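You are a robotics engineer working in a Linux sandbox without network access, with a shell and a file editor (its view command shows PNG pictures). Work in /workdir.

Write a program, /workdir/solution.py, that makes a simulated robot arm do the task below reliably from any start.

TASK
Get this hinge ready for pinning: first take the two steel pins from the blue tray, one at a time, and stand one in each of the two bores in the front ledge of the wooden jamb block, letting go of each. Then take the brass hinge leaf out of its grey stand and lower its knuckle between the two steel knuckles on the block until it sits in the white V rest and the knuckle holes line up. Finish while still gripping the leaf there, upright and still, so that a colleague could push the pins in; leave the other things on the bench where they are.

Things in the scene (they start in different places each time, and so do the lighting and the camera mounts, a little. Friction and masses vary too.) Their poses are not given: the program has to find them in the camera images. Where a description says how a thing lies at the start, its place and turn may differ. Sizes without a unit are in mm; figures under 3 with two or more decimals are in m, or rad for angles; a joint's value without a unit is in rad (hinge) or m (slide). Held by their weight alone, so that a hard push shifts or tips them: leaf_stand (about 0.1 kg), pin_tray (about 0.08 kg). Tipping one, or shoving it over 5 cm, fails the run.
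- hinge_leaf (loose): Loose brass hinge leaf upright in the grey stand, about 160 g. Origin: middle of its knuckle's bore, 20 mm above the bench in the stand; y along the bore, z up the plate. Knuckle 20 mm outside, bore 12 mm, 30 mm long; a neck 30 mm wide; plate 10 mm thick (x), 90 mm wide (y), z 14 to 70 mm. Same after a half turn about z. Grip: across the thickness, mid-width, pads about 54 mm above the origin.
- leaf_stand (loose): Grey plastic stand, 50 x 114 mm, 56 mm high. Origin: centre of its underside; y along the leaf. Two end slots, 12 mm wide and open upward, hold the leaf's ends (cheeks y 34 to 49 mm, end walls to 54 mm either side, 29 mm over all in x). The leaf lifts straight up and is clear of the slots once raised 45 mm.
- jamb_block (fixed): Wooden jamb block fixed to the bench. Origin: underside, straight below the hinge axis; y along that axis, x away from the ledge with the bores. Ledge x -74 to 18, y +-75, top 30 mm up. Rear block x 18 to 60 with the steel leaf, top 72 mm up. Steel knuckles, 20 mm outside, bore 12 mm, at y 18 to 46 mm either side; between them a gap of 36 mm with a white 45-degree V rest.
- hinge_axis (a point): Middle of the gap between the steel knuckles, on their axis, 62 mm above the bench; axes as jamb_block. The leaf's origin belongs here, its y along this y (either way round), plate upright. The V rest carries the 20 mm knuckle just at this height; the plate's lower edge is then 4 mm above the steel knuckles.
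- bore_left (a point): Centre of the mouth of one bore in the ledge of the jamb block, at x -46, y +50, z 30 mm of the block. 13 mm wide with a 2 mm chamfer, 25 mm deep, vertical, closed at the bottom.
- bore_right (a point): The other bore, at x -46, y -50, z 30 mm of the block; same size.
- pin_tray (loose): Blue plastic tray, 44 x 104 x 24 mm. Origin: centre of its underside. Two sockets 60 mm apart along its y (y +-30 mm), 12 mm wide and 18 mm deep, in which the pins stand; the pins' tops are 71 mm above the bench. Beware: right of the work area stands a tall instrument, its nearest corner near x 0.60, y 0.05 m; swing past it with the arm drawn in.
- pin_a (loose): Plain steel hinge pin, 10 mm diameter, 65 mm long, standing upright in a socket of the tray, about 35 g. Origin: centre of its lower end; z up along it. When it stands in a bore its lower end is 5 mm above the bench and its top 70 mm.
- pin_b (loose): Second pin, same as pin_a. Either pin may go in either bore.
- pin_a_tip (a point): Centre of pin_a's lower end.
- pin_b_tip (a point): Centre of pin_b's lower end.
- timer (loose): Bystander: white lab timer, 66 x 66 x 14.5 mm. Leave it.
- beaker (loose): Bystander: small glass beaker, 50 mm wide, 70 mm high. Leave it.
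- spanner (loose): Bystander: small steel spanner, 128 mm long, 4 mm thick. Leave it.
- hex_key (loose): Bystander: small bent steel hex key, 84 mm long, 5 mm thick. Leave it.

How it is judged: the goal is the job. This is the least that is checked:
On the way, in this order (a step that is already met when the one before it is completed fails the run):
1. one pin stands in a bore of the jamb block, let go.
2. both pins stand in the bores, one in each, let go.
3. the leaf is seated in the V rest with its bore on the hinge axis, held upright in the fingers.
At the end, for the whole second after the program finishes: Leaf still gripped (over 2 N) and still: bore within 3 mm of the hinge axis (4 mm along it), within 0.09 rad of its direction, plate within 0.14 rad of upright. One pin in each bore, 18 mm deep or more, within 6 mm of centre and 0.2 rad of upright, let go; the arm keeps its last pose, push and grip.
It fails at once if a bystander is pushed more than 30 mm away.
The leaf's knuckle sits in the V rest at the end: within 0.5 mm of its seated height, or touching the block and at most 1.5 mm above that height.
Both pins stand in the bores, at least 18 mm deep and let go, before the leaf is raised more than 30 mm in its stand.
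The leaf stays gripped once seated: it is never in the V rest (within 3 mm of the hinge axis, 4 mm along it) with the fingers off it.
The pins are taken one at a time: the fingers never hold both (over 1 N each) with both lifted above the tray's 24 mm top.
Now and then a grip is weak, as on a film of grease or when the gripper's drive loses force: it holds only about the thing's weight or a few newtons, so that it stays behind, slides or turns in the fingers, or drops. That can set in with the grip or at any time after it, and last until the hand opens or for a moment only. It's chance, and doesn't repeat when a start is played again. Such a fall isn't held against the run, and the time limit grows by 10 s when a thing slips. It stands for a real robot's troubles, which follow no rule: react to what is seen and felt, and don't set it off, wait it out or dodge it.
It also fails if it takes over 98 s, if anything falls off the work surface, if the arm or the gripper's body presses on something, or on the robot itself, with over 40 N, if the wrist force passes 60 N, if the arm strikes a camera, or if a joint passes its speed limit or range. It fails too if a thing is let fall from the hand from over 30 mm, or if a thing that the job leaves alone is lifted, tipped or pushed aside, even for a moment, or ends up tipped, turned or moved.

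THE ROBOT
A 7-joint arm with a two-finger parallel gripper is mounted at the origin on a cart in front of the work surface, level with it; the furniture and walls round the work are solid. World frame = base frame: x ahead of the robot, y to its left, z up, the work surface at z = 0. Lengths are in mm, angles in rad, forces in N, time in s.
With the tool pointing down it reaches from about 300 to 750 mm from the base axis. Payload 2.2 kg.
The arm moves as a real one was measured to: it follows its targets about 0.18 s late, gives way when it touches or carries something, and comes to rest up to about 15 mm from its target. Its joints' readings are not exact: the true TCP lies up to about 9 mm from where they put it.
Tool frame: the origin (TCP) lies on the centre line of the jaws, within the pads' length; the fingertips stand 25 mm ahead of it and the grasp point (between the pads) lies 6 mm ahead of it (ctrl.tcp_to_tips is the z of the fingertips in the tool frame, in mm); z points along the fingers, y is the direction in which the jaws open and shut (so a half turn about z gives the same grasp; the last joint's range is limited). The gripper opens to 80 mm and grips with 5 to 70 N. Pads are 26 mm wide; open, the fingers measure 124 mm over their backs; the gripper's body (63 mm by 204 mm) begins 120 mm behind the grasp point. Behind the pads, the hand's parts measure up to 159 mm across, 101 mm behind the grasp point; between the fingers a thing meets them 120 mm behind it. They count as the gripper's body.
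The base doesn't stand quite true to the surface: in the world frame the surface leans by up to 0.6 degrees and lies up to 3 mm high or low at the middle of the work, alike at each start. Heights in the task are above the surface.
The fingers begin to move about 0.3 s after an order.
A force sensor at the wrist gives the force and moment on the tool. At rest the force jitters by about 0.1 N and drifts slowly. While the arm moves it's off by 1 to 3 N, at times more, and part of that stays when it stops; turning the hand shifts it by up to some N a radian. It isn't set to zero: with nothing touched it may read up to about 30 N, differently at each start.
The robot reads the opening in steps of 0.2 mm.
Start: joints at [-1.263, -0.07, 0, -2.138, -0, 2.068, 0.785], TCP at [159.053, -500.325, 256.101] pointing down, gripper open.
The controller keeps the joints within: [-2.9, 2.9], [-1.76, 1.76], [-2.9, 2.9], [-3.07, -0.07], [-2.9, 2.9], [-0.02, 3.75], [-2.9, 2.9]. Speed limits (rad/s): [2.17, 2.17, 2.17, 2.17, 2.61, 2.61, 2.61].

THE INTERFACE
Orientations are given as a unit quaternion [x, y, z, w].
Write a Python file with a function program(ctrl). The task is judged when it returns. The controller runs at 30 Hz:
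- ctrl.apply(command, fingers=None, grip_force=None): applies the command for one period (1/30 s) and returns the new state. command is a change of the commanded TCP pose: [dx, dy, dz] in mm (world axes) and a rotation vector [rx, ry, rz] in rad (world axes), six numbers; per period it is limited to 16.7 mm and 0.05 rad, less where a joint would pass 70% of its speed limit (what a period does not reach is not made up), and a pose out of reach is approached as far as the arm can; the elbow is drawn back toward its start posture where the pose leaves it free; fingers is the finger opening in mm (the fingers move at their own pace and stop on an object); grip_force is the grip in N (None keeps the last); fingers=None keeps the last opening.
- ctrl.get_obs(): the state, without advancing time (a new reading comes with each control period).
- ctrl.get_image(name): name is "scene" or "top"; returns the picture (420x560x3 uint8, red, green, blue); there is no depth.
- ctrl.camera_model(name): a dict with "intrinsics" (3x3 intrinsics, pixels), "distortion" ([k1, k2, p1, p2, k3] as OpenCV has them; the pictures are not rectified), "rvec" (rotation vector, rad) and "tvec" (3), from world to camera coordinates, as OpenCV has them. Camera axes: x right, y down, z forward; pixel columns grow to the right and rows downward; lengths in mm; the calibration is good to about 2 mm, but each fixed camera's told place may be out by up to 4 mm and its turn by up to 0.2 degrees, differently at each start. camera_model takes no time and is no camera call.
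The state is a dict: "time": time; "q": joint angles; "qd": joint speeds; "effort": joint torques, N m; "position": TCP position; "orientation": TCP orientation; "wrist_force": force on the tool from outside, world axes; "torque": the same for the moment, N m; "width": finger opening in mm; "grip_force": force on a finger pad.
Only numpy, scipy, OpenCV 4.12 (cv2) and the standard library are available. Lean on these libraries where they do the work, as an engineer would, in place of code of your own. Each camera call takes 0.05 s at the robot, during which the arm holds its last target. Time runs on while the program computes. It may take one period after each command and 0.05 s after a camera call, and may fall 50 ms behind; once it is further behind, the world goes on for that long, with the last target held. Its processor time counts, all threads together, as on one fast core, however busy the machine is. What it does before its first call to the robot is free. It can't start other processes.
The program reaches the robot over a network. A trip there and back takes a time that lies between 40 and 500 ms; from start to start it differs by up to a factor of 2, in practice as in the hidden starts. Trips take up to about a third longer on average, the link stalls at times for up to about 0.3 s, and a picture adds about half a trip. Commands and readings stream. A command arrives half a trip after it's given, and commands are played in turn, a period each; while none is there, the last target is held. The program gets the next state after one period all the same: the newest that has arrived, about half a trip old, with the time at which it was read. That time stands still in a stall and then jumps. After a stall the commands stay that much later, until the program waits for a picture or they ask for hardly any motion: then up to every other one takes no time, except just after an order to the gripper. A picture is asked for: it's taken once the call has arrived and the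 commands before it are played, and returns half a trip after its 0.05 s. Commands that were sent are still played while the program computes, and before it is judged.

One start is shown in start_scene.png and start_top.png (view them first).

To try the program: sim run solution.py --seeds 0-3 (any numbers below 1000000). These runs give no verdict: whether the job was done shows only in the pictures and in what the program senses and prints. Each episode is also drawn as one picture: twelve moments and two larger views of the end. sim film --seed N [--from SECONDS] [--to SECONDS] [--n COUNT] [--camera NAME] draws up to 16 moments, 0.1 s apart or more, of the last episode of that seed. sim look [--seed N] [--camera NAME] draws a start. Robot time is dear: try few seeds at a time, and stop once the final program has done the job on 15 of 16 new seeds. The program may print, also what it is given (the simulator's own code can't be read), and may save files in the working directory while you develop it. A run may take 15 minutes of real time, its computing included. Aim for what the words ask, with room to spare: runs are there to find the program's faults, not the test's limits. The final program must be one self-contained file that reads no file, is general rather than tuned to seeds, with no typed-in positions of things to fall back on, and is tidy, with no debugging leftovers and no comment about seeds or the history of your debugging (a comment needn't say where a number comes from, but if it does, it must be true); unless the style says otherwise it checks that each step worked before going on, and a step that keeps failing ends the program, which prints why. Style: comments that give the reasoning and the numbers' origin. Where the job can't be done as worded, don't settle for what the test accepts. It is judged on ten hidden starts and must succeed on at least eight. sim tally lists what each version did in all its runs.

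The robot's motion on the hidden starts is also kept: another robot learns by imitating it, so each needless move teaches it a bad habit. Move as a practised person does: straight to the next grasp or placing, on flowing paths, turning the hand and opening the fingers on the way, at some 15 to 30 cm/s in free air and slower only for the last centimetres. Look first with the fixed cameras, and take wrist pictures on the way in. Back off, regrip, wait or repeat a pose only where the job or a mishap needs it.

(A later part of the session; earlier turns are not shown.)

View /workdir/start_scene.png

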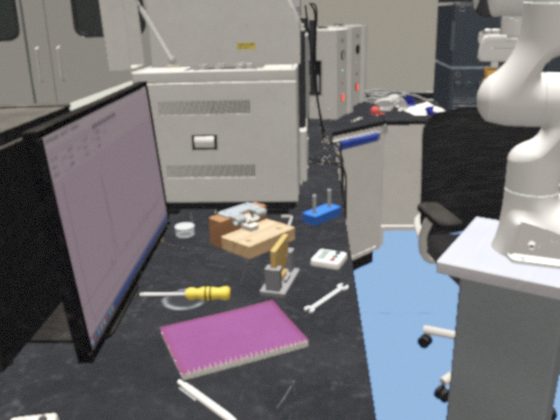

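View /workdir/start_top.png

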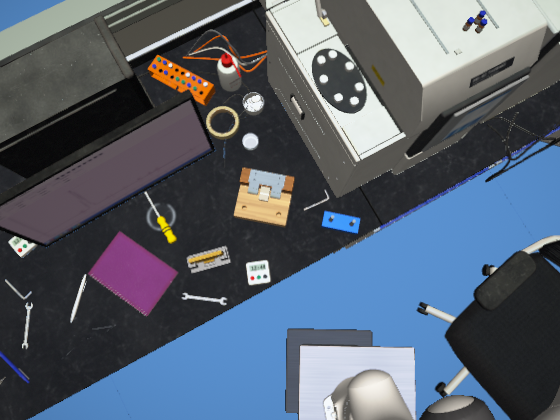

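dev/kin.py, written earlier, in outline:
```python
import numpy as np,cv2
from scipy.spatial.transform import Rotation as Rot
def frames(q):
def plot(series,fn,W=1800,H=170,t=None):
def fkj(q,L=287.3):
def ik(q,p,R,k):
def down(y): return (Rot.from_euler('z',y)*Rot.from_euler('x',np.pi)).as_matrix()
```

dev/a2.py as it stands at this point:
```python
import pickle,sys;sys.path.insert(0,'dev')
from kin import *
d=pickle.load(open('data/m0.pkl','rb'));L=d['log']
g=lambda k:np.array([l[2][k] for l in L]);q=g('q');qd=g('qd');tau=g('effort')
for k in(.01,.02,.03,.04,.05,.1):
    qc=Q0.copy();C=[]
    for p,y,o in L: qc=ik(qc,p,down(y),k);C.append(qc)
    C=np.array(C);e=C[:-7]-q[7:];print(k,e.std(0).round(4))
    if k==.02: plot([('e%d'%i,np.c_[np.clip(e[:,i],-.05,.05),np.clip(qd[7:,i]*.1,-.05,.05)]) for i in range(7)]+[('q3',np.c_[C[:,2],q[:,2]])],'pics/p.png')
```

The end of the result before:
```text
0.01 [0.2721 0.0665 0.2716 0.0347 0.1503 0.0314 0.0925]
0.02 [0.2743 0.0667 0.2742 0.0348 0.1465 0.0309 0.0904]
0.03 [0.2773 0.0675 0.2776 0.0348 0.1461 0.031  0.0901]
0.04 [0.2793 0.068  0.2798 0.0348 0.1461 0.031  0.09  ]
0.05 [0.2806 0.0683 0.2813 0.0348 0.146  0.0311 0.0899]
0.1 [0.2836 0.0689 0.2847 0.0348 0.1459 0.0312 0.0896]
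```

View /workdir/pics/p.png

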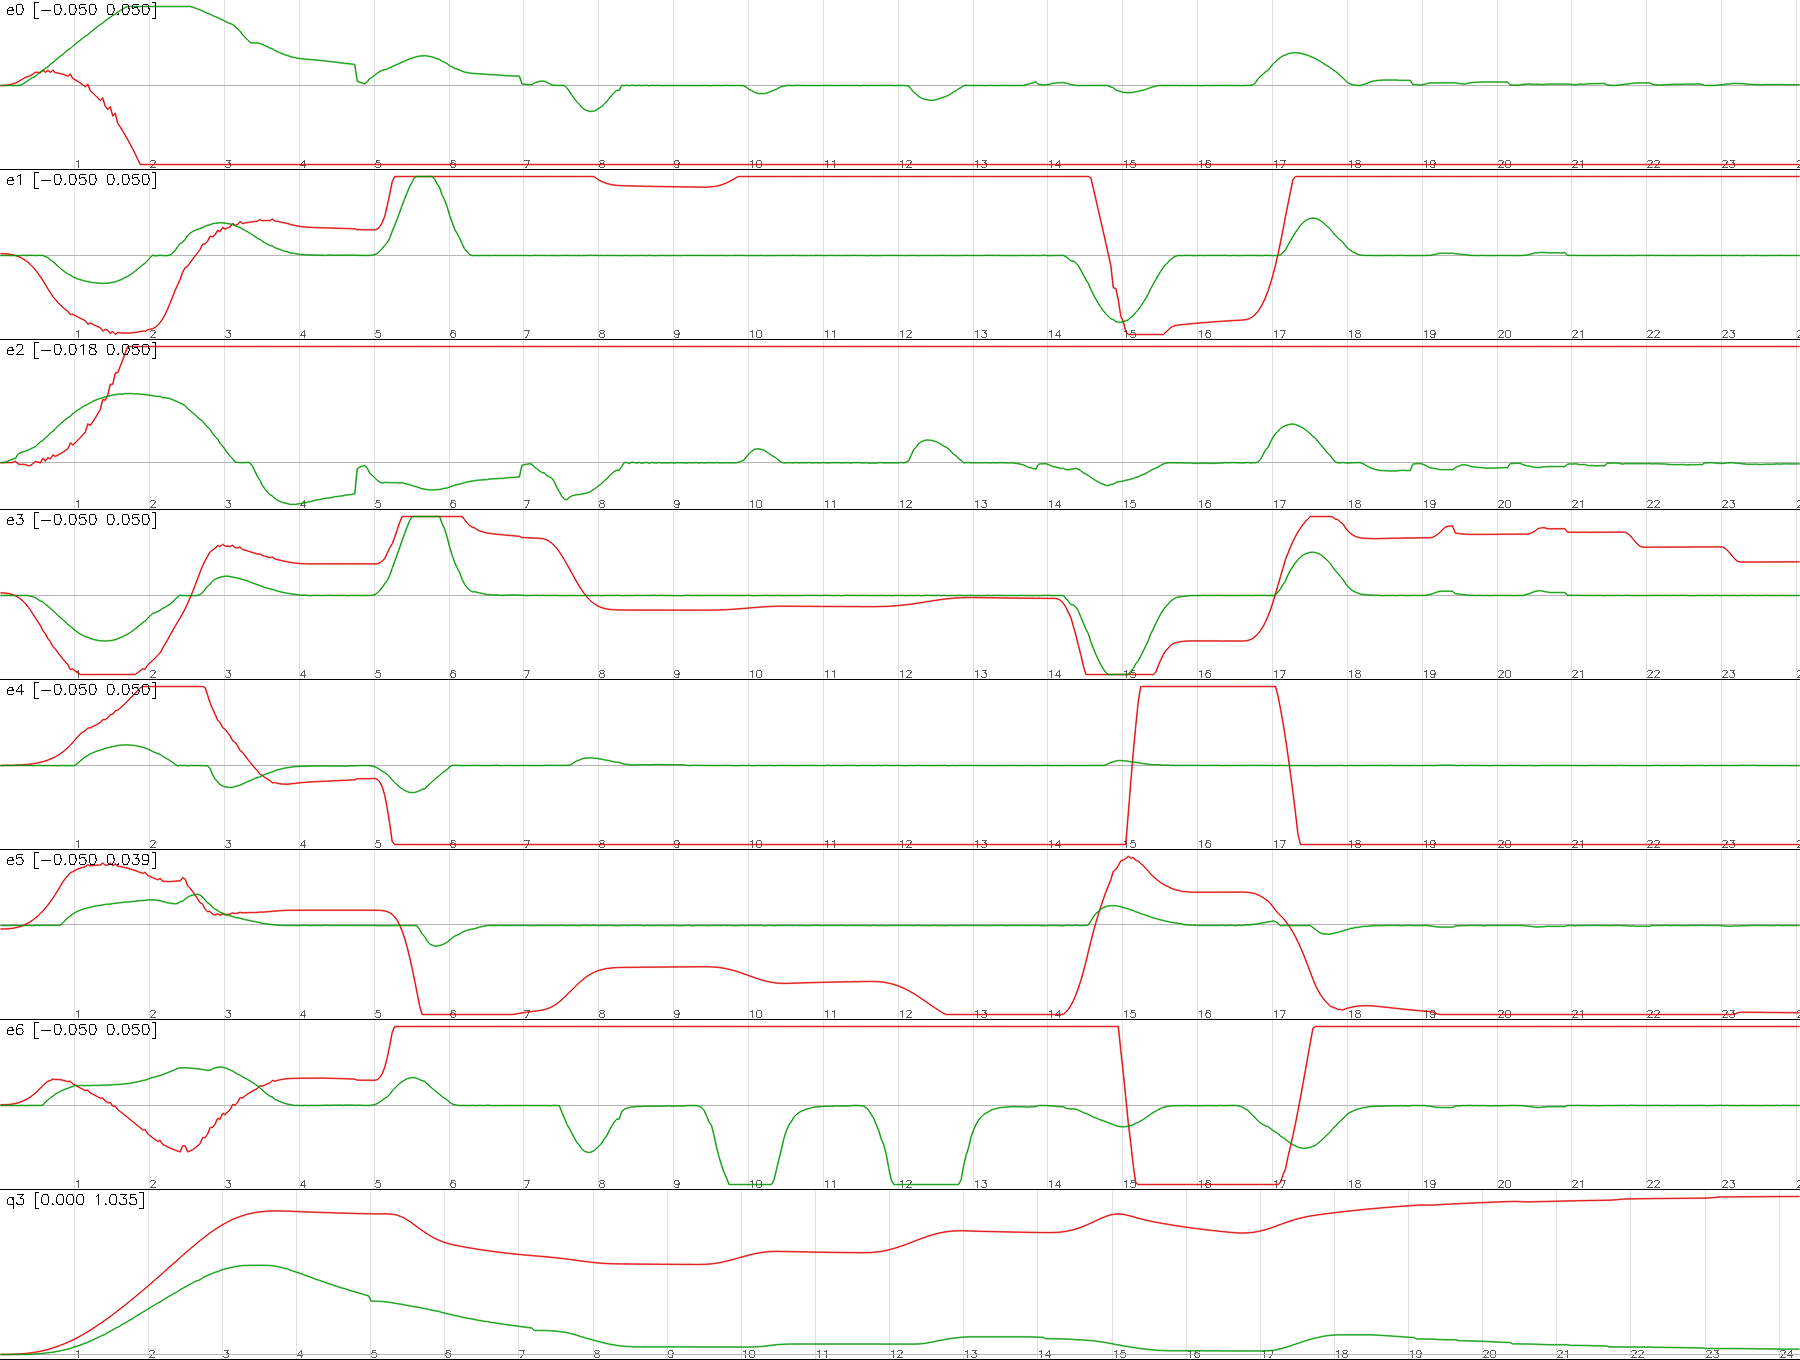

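```bash
cd /workdir; sed -i 's/@(Q0-q)/@((Q0-q)*np.array([0,0,1,0,0,0,0]))/' dev/kin.py; sed -i 's/(.01,.02,.03,.04,.05,.1)/(.015,.02,.025,.03,.04,.05)/' dev/a2.py; python3 dev/a2.py
```

View /workdir/pics/p.png

```text
0.015 [0.0457 0.0288 0.0459 0.0337 0.0318 0.0182 0.0326]
0.02 [0.0229 0.0282 0.0224 0.0336 0.0218 0.0179 0.0311]
0.025 [0.015  0.028  0.0132 0.0336 0.0188 0.0178 0.0313]
0.03 [0.0258 0.0279 0.0241 0.0336 0.0193 0.0177 0.0319]
0.04 [0.0501 0.0278 0.0485 0.0335 0.0226 0.0177 0.0335]
0.05 [0.0684 0.0279 0.0665 0.0335 0.0253 0.0178 0.0348]
```

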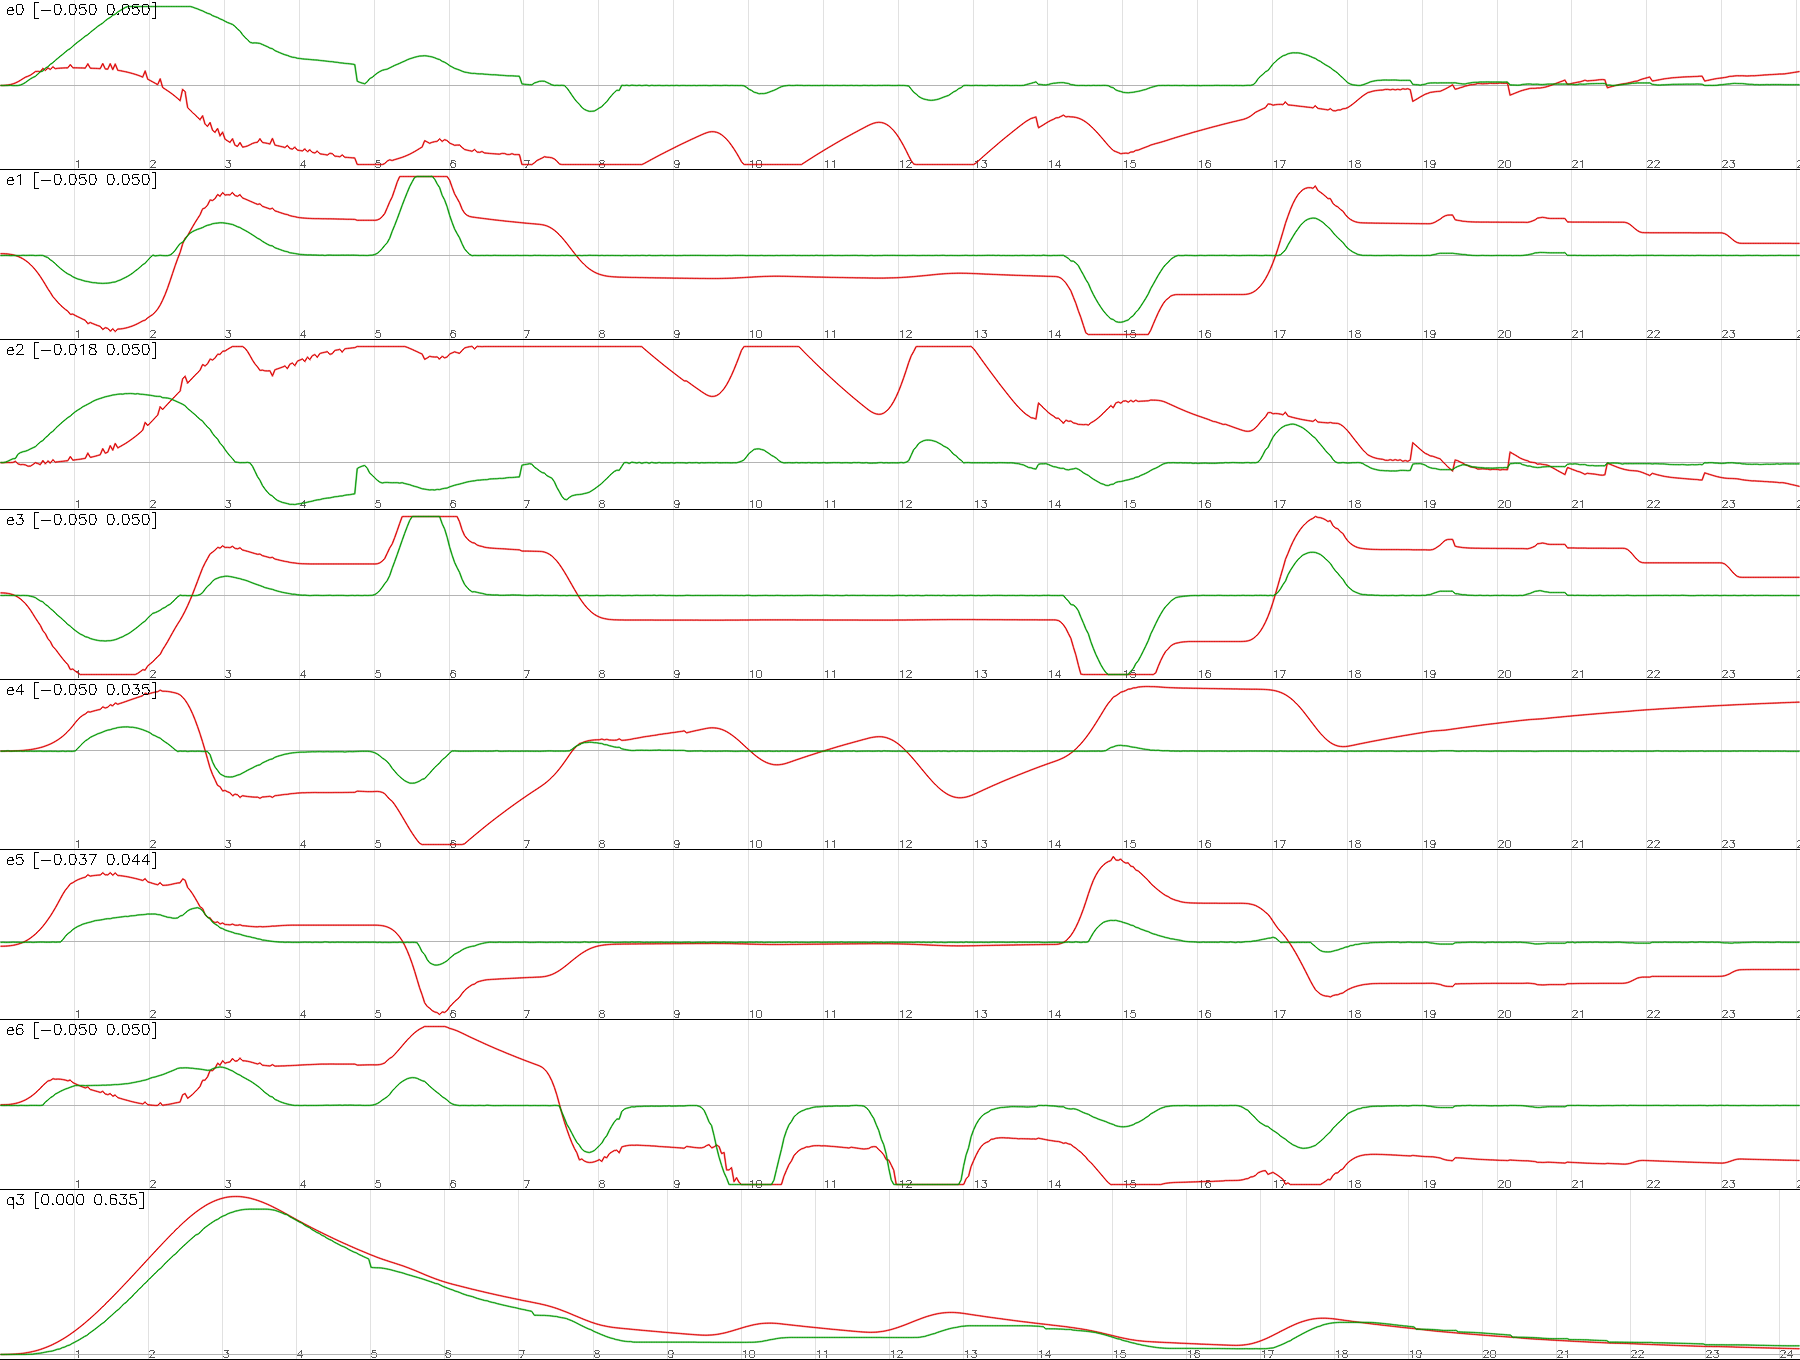

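```bash
cd /workdir; cat > dev/a3.py <<'E'
import pickle,sys;sys.path.insert(0,'dev')
from kin import *
np.set_printoptions(precision=2,suppress=True,linewidth=200)
d=pickle.load(open('data/m0.pkl','rb'));L=d['log'][:560]
g=lambda k:np.array([l[2][k] for l in L]);q=g('q');qd=g('qd');tau=g('effort');t=g('time')
G=np.array([gravreg(x) for x in q]);best=[]
Js={Lz:np.array([fkj(x,Lz)[2] for x in q]) for Lz in(107,210,287.3)}
for k in(.022,.0235,.025,.027):
    qc=Q0.copy();C=[]
    for p,y,o in L: qc=ik(qc,p,down(y),k);C.append(qc)
    C=np.array(C)
    for dl in(2,3,4,5):
      for Lz in Js:
        I=np.arange(8,len(L));I=I[[np.diff(t[i-8:i+1]).max()<.08 for i in I]]
        e=C[I-dl]-q[I];J=Js[Lz][I];v=qd[I]
        f=lambda x,s:np.einsum('nai,naj,nj->ni',J[:,s],J[:,s],x)[...,None]
        A=np.concatenate([e[:,:,None]*np.eye(7),f(e,slice(0,3)),f(e,slice(3,6)),-v[:,:,None]*np.eye(7),-f(v,slice(0,3)),-f(v,slice(3,6)),G[I]],2)
        x=np.linalg.lstsq(A.reshape(-1,A.shape[2]),tau[I].ravel(),rcond=1e-7)[0];r=A@x-tau[I]
        best.append((r.std(),k,dl,Lz,x,r.std(0),I))
best.sort(key=lambda b:b[0])
for b in best[:5]:print(b[:4],b[4][:18],b[5])
x=best[0][4];fr=tau-G@x[18:]
plot([('f%d'%i,np.c_[fr[:,i],np.clip(qd[:,i]*10,-.5,.5)]) for i in range(7)],'pics/p.png')
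E
python3 dev/a3.py
```

View /workdir/pics/p.png

```text
(np.float64(0.1743603164559961), 0.027, 4, 107) [ 24.57  31.47  36.1   26.94  34.45  24.65   7.08 326.64  15.65   5.57   7.27   7.85   7.51   3.66   2.51   1.12  29.92   2.49] [0.25 0.14 0.25 0.2  0.08 0.06 0.1 ]
(np.float64(0.17923419771798313), 0.025, 4, 107) [ 29.66  33.69  43.46  28.15  40.4   23.63   6.47 304.92  18.02   3.41   7.4    4.97   7.21   5.42   2.41   1.13  34.18   2.78] [0.23 0.19 0.22 0.19 0.1  0.09 0.1 ]
(np.float64(0.1900382921074103), 0.025, 4, 210) [ 35.51  44.87  45.73  24.42  42.11  37.58   8.68 249.41  12.76   4.58   8.49   5.8    6.86   5.99   5.02   1.32  27.37   2.03] [0.23 0.2  0.27 0.2  0.11 0.09 0.09]
(np.float64(0.1962071621404218), 0.027, 4, 210) [ 25.39  44.15  37.2   23.15  36.93  41.48  10.07 263.51   8.5    5.8    8.35   8.17   7.32   4.8    5.55   1.38  23.04   1.47] [0.27 0.17 0.28 0.21 0.11 0.13 0.1 ]
(np.float64(0.2010805928776746), 0.027, 3, 107) [ 25.6   31.2   36.58  26.8   33.83  22.35   7.62 242.25  12.     6.79   7.41   9.43   7.64   4.44   2.56   1.26  26.78   2.4 ] [0.23 0.18 0.26 0.28 0.1  0.1  0.14]
```

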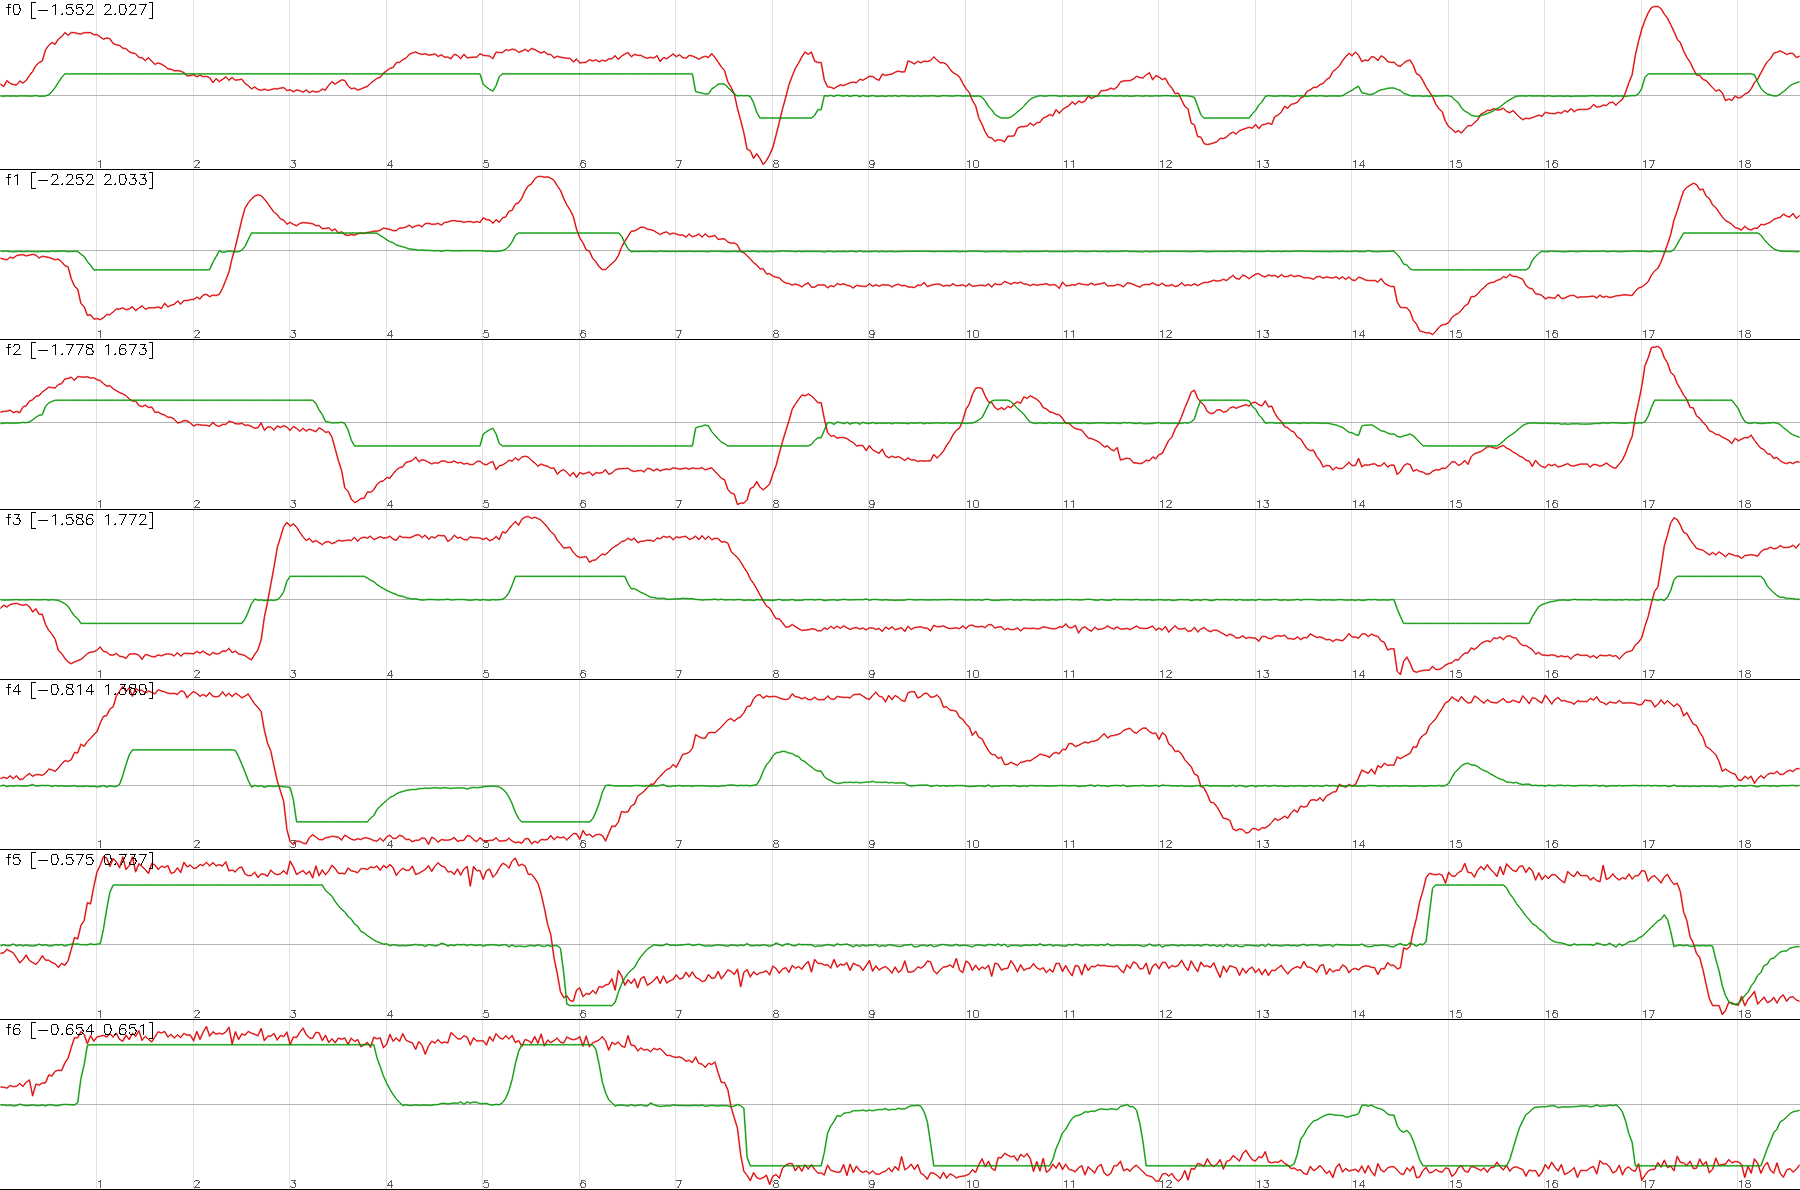

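```bash
cd /workdir; cat > dev/armsim.py <<'E'
import sys;sys.path.insert(0,'/workdir/dev')
from kin import *
MS=[4.97,.647,3.23,3.59,1.226,1.667,.735+.9]
CM=np.array([[.004,.002,-.05],[-.003,-.029,.003],[.028,.039,-.067],[-.053,.104,.027],[-.012,.041,-.038],[.06,-.014,-.01],[0,0,.12]])
IN=[[.7,.7,.009],[.008,.028,.026],[.037,.036,.011],[.026,.02,.028],[.036,.029,.009],[.002,.004,.005],[.018,.016,.007]]
def mass(F):
    M=np.eye(7)*.1;Z=np.array([f[:3,2] for f in F]);O=np.array([f[:3,3] for f in F])/1000
    for j in range(7):
        R=F[j][:3,:3];c=O[j]+R@CM[j];Jv=np.cross(Z,c-O).T;Jw=Z.T.copy();Jv[:,j+1:]=0;Jw[:,j+1:]=0
        M+=MS[j]*Jv.T@Jv+Jw.T@R@np.diag(IN[j])@R.T@Jw
    return M
class Sim:
    tcp_to_tips=25.
    def __init__(s,fr=(.85,.9,.8,1.2,1.,.55,.57),delay=3,k=.025,bias=np.zeros(7),kx=400,ds=1):
        s.q=Q0.copy();s.v=np.zeros(7);s.qc=Q0.copy();s.p,s.R=fkj(Q0)[:2];s.fr=np.array(fr);s.delay=delay;s.k=k;s.f=np.zeros(7);s.t=0;s.bias=bias;s.kx=kx;s.ds=ds
        s.H=[s.obs()]*(delay+1);s.true=[]
    def obs(s):
        p,R=fkj(s.q)[:2]
        return dict(time=s.t,q=s.q.copy(),qd=s.v.copy(),position=p,orientation=Rot.from_matrix(R).as_quat(),wrist_force=np.zeros(3),torque=np.zeros(3),width=80.,grip_force=0.)
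    def get_obs(s): return s.H[-1-s.delay]
    def run(s):
        _,_,J,F=fkj(s.q,107);M=mass(F)
        K=np.diag([40,30,50,25,35,25,10.])+J.T@np.diag([s.kx]*3+[15]*3)@J;D=s.ds*(np.diag([4,6,5,5,3,2,1.])+J.T@np.diag([37]*3+[2]*3)@J)
        h=1/120;A=np.linalg.inv(M+h*D)
        for i in range(4):
            v=A@(M@s.v+h*(K@(s.qc-s.q)+s.bias+s.f))
            for it in range(8):
                for j in range(7):
                    n=min(max(s.f[j]-v[j]/(h*A[j,j]),-s.fr[j]),s.fr[j]);v=v+h*A[:,j]*(n-s.f[j]);s.f[j]=n
            s.v=v;s.q=s.q+h*v
        s.t+=1/30;s.H.append(s.obs())
    def apply(s,c,fingers=None,grip_force=None):
        c=np.array(c);s.p=s.p+c[:3];s.R=Rot.from_rotvec(c[3:]).as_matrix()@s.R;s.qc=ik(s.qc,s.p,s.R,s.k);s.run();return s.get_obs()
if __name__=='__main__':
    import pickle
    from scipy.optimize import least_squares
    np.set_printoptions(precision=3,suppress=True,linewidth=200)
    L=pickle.load(open('data/m0.pkl','rb'))['log'][:570];g=lambda k:np.array([l[2][k] for l in L]);t=g('time')
    P=np.array([l[0] for l in L]);w=np.array([np.diff(t[max(i-6,0):i+2]).max()<.08 for i in range(len(t))])*1./(1+np.abs(g('qd')).max(1)*10)
    def run(x):
        s=Sim(x[:7],3,x[7]/40,np.r_[0,x[8],0,x[9],x[10],x[11],0],x[12]*400,x[13]);O=[]
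        for i,(p,y,o) in enumerate(L):
            if i and t[i]-t[i-1]>.2:
                for _ in range(9):s.run()
            O.append(s.apply(np.r_[p-s.p,Rot.from_matrix(down(y)@s.R.T).as_rotvec()]))
        return np.array([o['position'] for o in O]),np.array([o['q'] for o in O])
    x0=np.r_[.85,.9,.8,1.2,1.,.55,.57,1,0,0,0,0,1,1]
    def res(x):
        p,q=run(x);return np.r_[(np.c_[p-g('position'),(q-g('q'))*200]*w[:,None]).ravel(),(x-x0)*3]
    def jac(x):
        r=res(x);return np.array([(res(x+np.eye(14)[i]*.02)-r)/.02 for i in range(14)]).T
    r=least_squares(res,x0,jac,max_nfev=6);print(r.x,r.fun.std());p,q=run(r.x)
    plot([('xyz'[i],np.clip(np.c_[g('position')[:,i]-P[:,i],p[:,i]-P[:,i]],-12,12)) for i in range(3)]+[('dq',np.clip(q-g('q'),-.02,.02))],'pics/p.png')
E
time python3 dev/armsim.py
```

View /workdir/pics/p.png

```text
[ 1.094  0.916  0.646  1.171  0.921  0.425  0.625  1.005  0.33  -0.095 -0.227 -0.135  0.942  1.578] 0.3632292471198685

real	2m6.402s
user	2m6.915s
sys	0m0.226s
```

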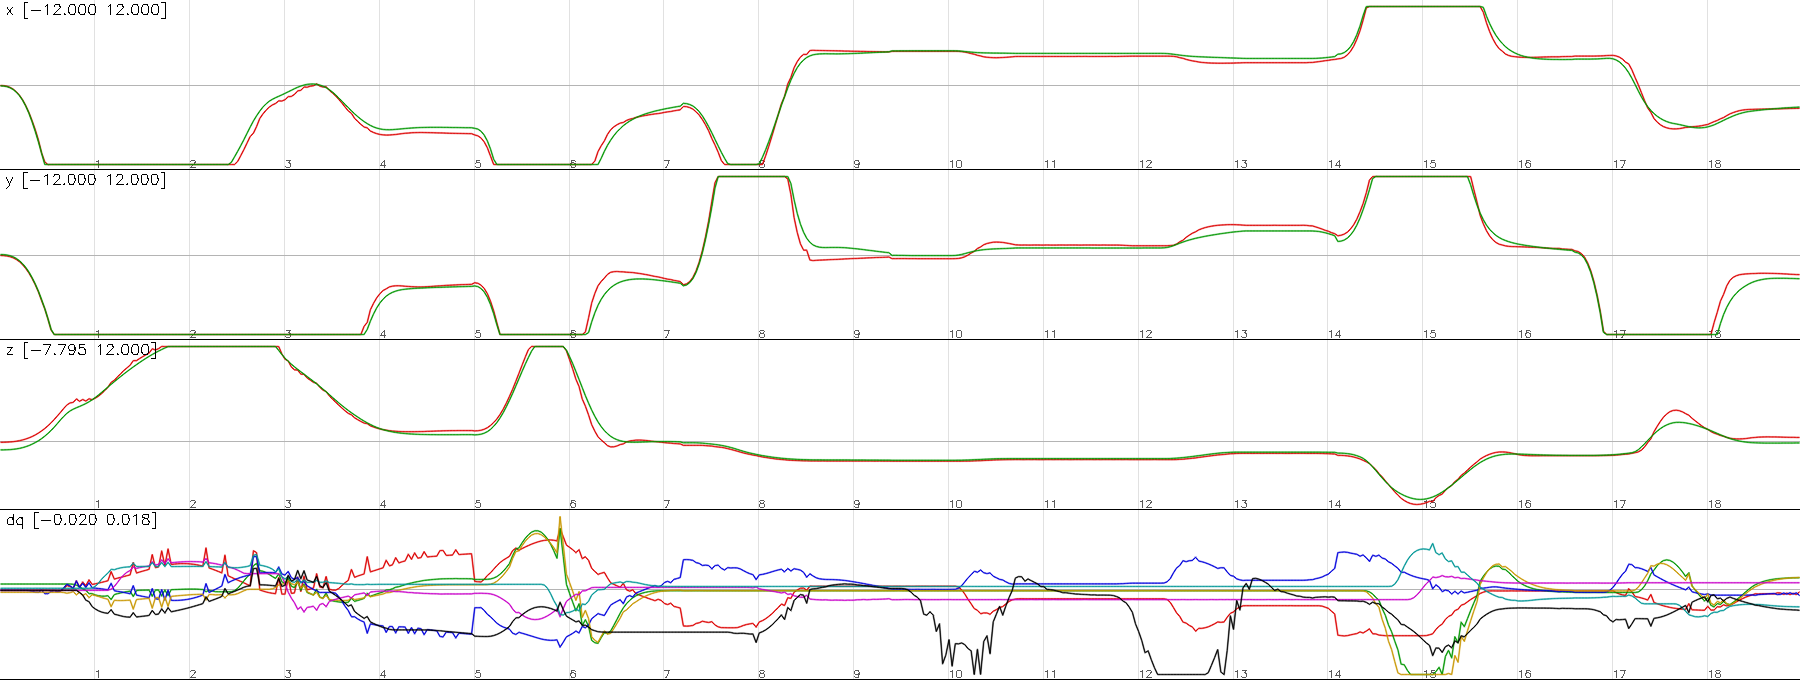

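```bash
cd /workdir; cat > dev/trk.py <<'E'
import sys;sys.path.insert(0,'/workdir/dev')
from armsim import *
from collections import deque
FR=np.array([.85,.9,.75,1.17,.92,.45,.6])
class Arm:
    def __init__(s,ctrl,ff=.9,sig=.001,ki=2.,lead=.6,lp=.4,kp=0,inner=1):
        s.__dict__.update(locals());o=ctrl.get_obs();s.o=o
        s.p=o['position'].copy();s.R=Rot.from_quat(o['orientation']).as_matrix();s.cp=s.p.copy();s.cR=s.R.copy()
        s.q=o['q'].copy();s.s=np.zeros(7);s.c=np.zeros(6);s.u=np.zeros(6);s.H=deque([(s.p,s.R)]*16,16);s.v=np.zeros(7)
    def step(s,p,R):
        o=s.o;Rm=Rot.from_quat(o['orientation']).as_matrix()
        E=np.c_[np.array([h[0] for h in s.H])-o['position'],Rot.from_matrix(np.array([h[1] for h in s.H])@Rm.T).as_rotvec()]
        W=np.array([1,1,1,150,150,150.]);A=E[:-1]*W;B=np.diff(E*W,axis=0)
        t=np.clip(-(A*B).sum(1)/((B*B).sum(1)+1e-9),0,1);C=A+t[:,None]*B;e=C[np.argmin((C*C).sum(1))]/W
        sp=np.linalg.norm(B[-8:],axis=1).max()*30
        s.c=s.c+np.clip(e*W,-4,4)/W*s.ki/30/(1+(sp/80)**2)-s.c*min(sp/300,1)*.1
        s.H.append((p,R))
        c=s.c*s.inner
        q=ik(s.q,p+c[:3],Rot.from_rotvec(c[3:]).as_matrix()@R,.025);dq=q-s.q;s.q=q
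        s.s+=(np.sign(dq)-s.s)*(1-np.exp(-abs(dq)/s.sig))
        J=fkj(q)[2];Jf=fkj(q,107)[2]
        K=np.diag([40,30,50,25,35,25,10.])+Jf.T@np.diag([400]*3+[15]*3)@Jf;D=np.diag([4,6,5,5,3,2,1.])+Jf.T@np.diag([37]*3+[2]*3)@Jf
        a=(dq*30-s.v)*30;s.v=dq*30
        u=J@np.linalg.solve(K,s.ff*FR*s.s+s.lead*D@dq*30);u[:3]*=1000
        s.u+=s.lp*(u-s.u);u=s.u+s.c+s.kp*np.clip(e*W,-4,4)/W
        cp=p+u[:3];cR=Rot.from_rotvec(u[3:]).as_matrix()@R
        s.o=s.ctrl.apply(np.r_[cp-s.cp,Rot.from_matrix(cR@s.cR.T).as_rotvec()]);s.cp,s.cR=cp,cR
def sm(t): t=np.clip(t,0,1);return t**3*(10-15*t+6*t*t)
def trial(seed,pl=False,**kw):
    r=np.random.default_rng(seed)
    sim=Sim(np.array([1.05,.916,.68,1.171,.921,.425,.625])*r.uniform(.85,1.15,7),r.integers(3,8),.025,np.r_[0,.33,0,-.1,-.22,-.13,0]*r.uniform(0,1.5),390,1.2)
    a=Arm(sim,**kw);log=[];ev=[];R=down(2.1)
    pts=[np.r_[r.uniform(420,560),r.uniform(120,400)] for i in range(2)];b=np.r_[r.uniform(540,620),r.uniform(200,350)]
    def st(p,R): a.step(p,R);log.append((p,sim.H[-1]['position'],a.cp,Rot.from_matrix(fkj(sim.q)[1]@R.T).as_rotvec()))
    p0=a.p;g=np.r_[pts[0],120]
    for i in range(1,106):
        s=sm(i/105);an=-1.263*(1-s)+np.arctan2(g[1],g[0])*s;rr=525*(1-s)+np.hypot(*g[:2])*s-70*np.sin(np.pi*s);st(np.r_[rr*np.cos(an),rr*np.sin(an),p0[2]*(1-s)+120*s],down(-1.263+3.363*s))
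    cur=g
    for k,nx in enumerate([b,pts[1],b+[0,-100],None]):
        for i in range(6):st(cur,R)
        for i in range(7):sim.run()
        d=np.r_[r.normal(0,4 if k==0 else .7,2),0]
        for i in range(1,31):st(cur+d*sm(i/12)-[0,0,50*sm(i/30)],R)
        cur=cur+d-[0,0,50]
        for i in range(18):st(cur,R)
        e=np.array([l[1]-cur for l in log[-48:]]);j=np.argmax(e[:,2]<25)
        row=[np.linalg.norm(e[j,:2]),np.linalg.norm(e[-10,:2]),abs(e[-10,2]),np.linalg.norm(e[-1,:2])]
        if nx is None:break
        n0=len(log)
        for i in range(1,61):
            t=i/60;st(np.r_[cur[:2]+(nx-cur[:2])*sm((t-.22)/.65),cur[2]+85*sm(t/.45)-35*sm((t-.65)/.35)],R)
        e=np.array([l[1]-cur for l in log[n0:]]);row.append(np.linalg.norm(e[:np.argmax(e[:,2]>20),:2],axis=1).max());ev.append(row)
        cur=np.r_[nx,120]
    if pl:
        L=np.array(log);plot([('xyz'[i],np.clip(np.c_[L[:,1,i]-L[:,0,i],(L[:,2,i]-L[:,0,i])/3],-5,5)) for i in range(3)]+[('z',L[:,:2,2]),('rot',np.clip(L[:,3],-.03,.03))],'pics/p.png')
    return ev
def ev(kw):
    E=np.concatenate([trial(s,**kw) for s in range(6)]);return kw,np.sqrt((E**2).mean(0)).round(2),E.max(0).round(2)
if __name__=='__main__':
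    from multiprocessing import Pool
    for r in Pool(4).map(ev,[{},dict(ff=0),dict(ff=.7),dict(ff=1),dict(ki=0),dict(ki=1),dict(ki=3),dict(inner=0),dict(sig=.0003),dict(sig=.003),dict(lead=0),dict(lead=1),dict(lp=.7),dict(lp=.25),dict(kp=.5),dict(kp=1)]):print(*r)
    trial(0,True)
E
time OMP_NUM_THREADS=1 python3 dev/trk.py
```

View /workdir/pics/p.png

```text
{} [1.38 0.78 2.58 1.25 1.48] [3.79 1.14 3.53 2.08 2.16]
{'ff': 0} [2.14 1.55 1.17 1.92 3.93] [6.57 2.89 2.99 3.03 5.22]
{'ff': 0.7} [1.43 0.67 2.25 1.17 1.63] [4.3  1.38 2.94 1.91 2.2 ]
{'ff': 1} [1.46 0.86 2.6  1.29 1.53] [3.6  1.41 3.72 2.8  2.67]
{'ki': 0} [1.28 1.12 3.82 1.06 1.54] [3.56 1.84 4.8  1.86 2.1 ]
{'ki': 1} [1.27 0.82 3.18 0.86 1.18] [3.67 1.24 4.   1.66 1.67]
{'ki': 3} [1.45 0.83 1.95 1.78 1.87] [3.75 1.79 3.13 3.25 3.14]
{'inner': 0} [1.41 0.93 2.89 0.81 1.13] [3.88 1.7  3.68 1.91 1.97]
{'sig': 0.0003} [1.46 0.71 1.74 1.25 1.33] [4.27 1.2  2.43 1.94 1.98]
{'sig': 0.003} [1.51 0.91 3.15 1.42 1.79] [3.45 1.54 4.14 2.63 2.86]
{'lead': 0} [1.36 1.11 1.92 0.8  1.55] [3.79 1.54 2.67 1.85 2.47]
{'lead': 1} [1.67 0.9  1.96 1.15 1.58] [4.47 1.79 3.21 2.6  2.54]
{'lp': 0.7} [1.19 0.68 2.13 0.97 1.17] [3.68 1.03 2.95 1.49 1.66]
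{'lp': 0.25} [1.74 0.68 3.01 1.79 1.84] [4.25 1.1  4.07 3.32 3.29]
{'kp': 0.5} [1.46 0.81 1.63 1.33 1.67] [3.37 1.31 2.69 2.72 2.43]
{'kp': 1} [2.06 3.13 0.74 1.86 3.31] [4.62 5.28 2.16 3.32 5.09]

real	1m8.177s
user	4m10.776s
sys	0m0.286s
```

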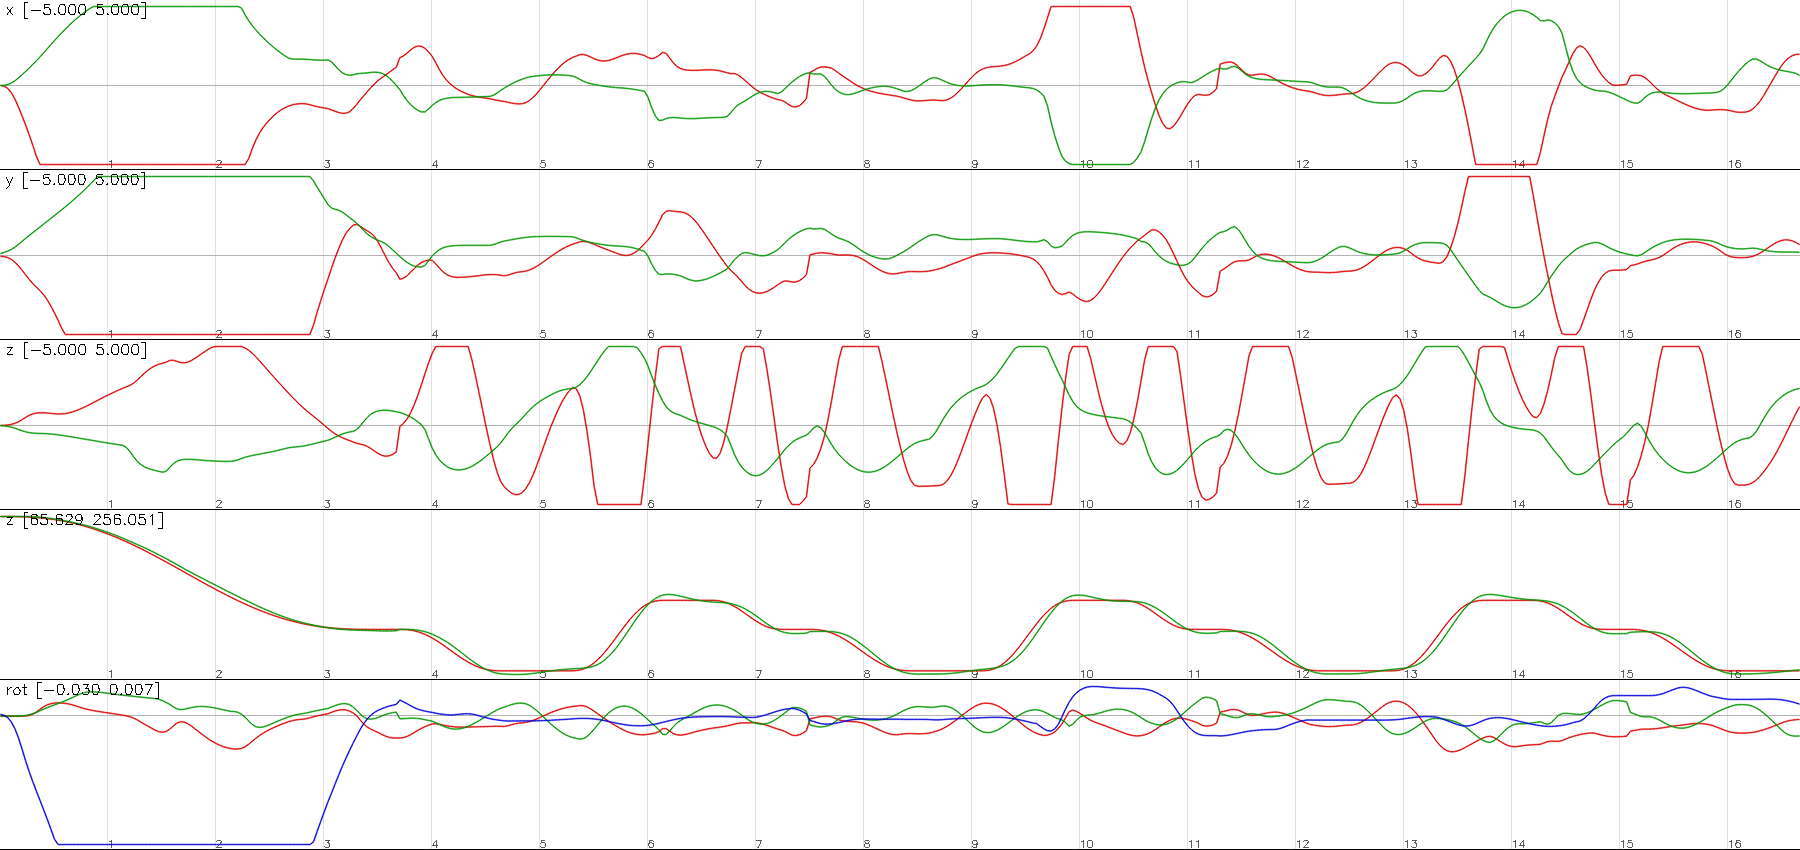

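```bash
cd /workdir; python3 - <<'E'
s=open('dev/trk.py').read()
s=s.replace("ff=.9,sig=.001,ki=2.,lead=.6,lp=.4,kp=0,inner=1","ff=.85,sig=.0005,ki=1.5,lead=.8,lp=.7,kp=0,inner=1,m=.8")
s=s.replace("s.lead*D@dq*30)","s.lead*D@dq*30+s.m*(np.diag([.7,.7,.5,.25,.1,.1,.1])+3.*Jf[:3].T@Jf[:3])@a)")
s=s.replace("a=(dq*30-s.v)*30;s.v=dq*30","v=np.r_[(p-s.H[-2][0])/1000,Rot.from_matrix(R@s.H[-2][1].T).as_rotvec()]*30;a=np.linalg.pinv(J)@(v-s.v[:6])*30;s.v=v")
i=s.index("[{},dict(ff=0)");j=s.index("]):print")
s=s[:i]+"[{},dict(m=0),dict(m=.5),dict(m=1.1),dict(ff=.7),dict(ff=1),dict(ki=.7),dict(ki=2.5),dict(inner=0),dict(inner=0,ki=2.5),dict(sig=.0002),dict(sig=.0015),dict(lead=.5),dict(lead=1),dict(kp=.3),dict(kp=.3,inner=0,ki=2)"+s[j:]
open('dev/trk.py','w').write(s)
E
OMP_NUM_THREADS=1 python3 dev/trk.py; python3 -c "
import sys;sys.path.insert(0,'dev')
from armsim import *
np.set_printoptions(precision=2,suppress=True)
q=np.array([.3,.28,.06,-2.05,-.04,2.3,-.6]);_,_,J,F=fkj(q,107);print(mass(F));print(np.diag([.7,.7,.5,.25,.1,.1,.1])+3.*J[:3].T@J[:3])"
```

```text
{} [1.09 0.75 1.23 0.64 1.05] [2.76 1.55 1.84 1.45 1.69]
{'m': 0} [1.33 0.72 1.72 1.   1.14] [4.15 1.21 2.75 1.64 1.66]
{'m': 0.5} [1.1  0.69 1.6  0.73 1.04] [3.23 1.39 2.2  1.29 1.5 ]
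{'m': 1.1} [1.05 0.78 0.84 0.64 1.08] [2.18 1.63 1.85 1.54 1.82]
{'ff': 0.7} [1.23 0.83 0.98 0.81 1.33] [3.05 1.62 2.01 1.65 1.98]
{'ff': 1} [0.98 0.84 1.5  0.71 1.3 ] [2.4  1.58 2.19 1.37 1.79]
{'ki': 0.7} [1.08 0.81 1.43 0.7  1.1 ] [2.58 1.2  2.12 1.11 1.33]
{'ki': 2.5} [1.03 0.67 1.07 0.61 1.07] [2.86 1.4  1.56 1.26 1.61]
{'inner': 0} [1.15 0.74 1.28 0.7  1.09] [2.91 1.23 1.86 1.31 1.63]
{'inner': 0, 'ki': 2.5} [1.31 0.77 1.09 0.69 1.05] [3.09 1.46 1.54 1.44 1.66]
{'sig': 0.0002} [1.15 0.76 1.13 0.63 1.13] [3.07 1.61 1.6  1.46 1.81]
{'sig': 0.0015} [1.   0.66 1.45 0.59 0.96] [2.24 1.05 2.31 1.05 1.51]
{'lead': 0.5} [1.23 0.92 0.92 0.62 1.18] [2.76 1.76 1.96 1.38 1.94]
{'lead': 1} [0.98 0.64 1.42 0.75 1.09] [2.8  1.36 1.95 1.4  1.61]
{'kp': 0.3} [0.9  0.58 1.14 0.56 1.04] [2.44 1.38 1.74 1.3  1.59]
{'kp': 0.3, 'inner': 0, 'ki': 2} [0.99 0.54 1.14 0.52 1.03] [2.56 0.94 1.67 1.01 1.37]
[[ 1.89 -0.03  1.58 -0.03 -0.02  0.01 -0.01]
 [-0.03  2.33 -0.06 -1.1  -0.02 -0.17 -0.  ]
 [ 1.58 -0.06  1.56 -0.01 -0.01  0.01 -0.01]
 [-0.03 -1.1  -0.01  1.19  0.02  0.19  0.  ]
 [-0.02 -0.02 -0.01  0.02  0.13  0.    0.  ]
 [ 0.01 -0.17  0.01  0.19  0.    0.16  0.  ]
 [-0.01 -0.   -0.01  0.    0.    0.    0.11]]
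[[ 1.73  0.    1.01 -0.01  0.04  0.01  0.  ]
 [ 0.    1.73 -0.01 -0.77  0.   -0.16  0.  ]
 [ 1.01 -0.01  1.49  0.    0.04  0.01  0.  ]
 [-0.01 -0.77  0.    1.08 -0.    0.21  0.  ]
 [ 0.04  0.    0.04 -0.    0.1   0.    0.  ]
 [ 0.01 -0.16  0.01  0.21  0.    0.16  0.  ]
 [ 0.    0.    0.    0.    0.    0.    0.1 ]]
```

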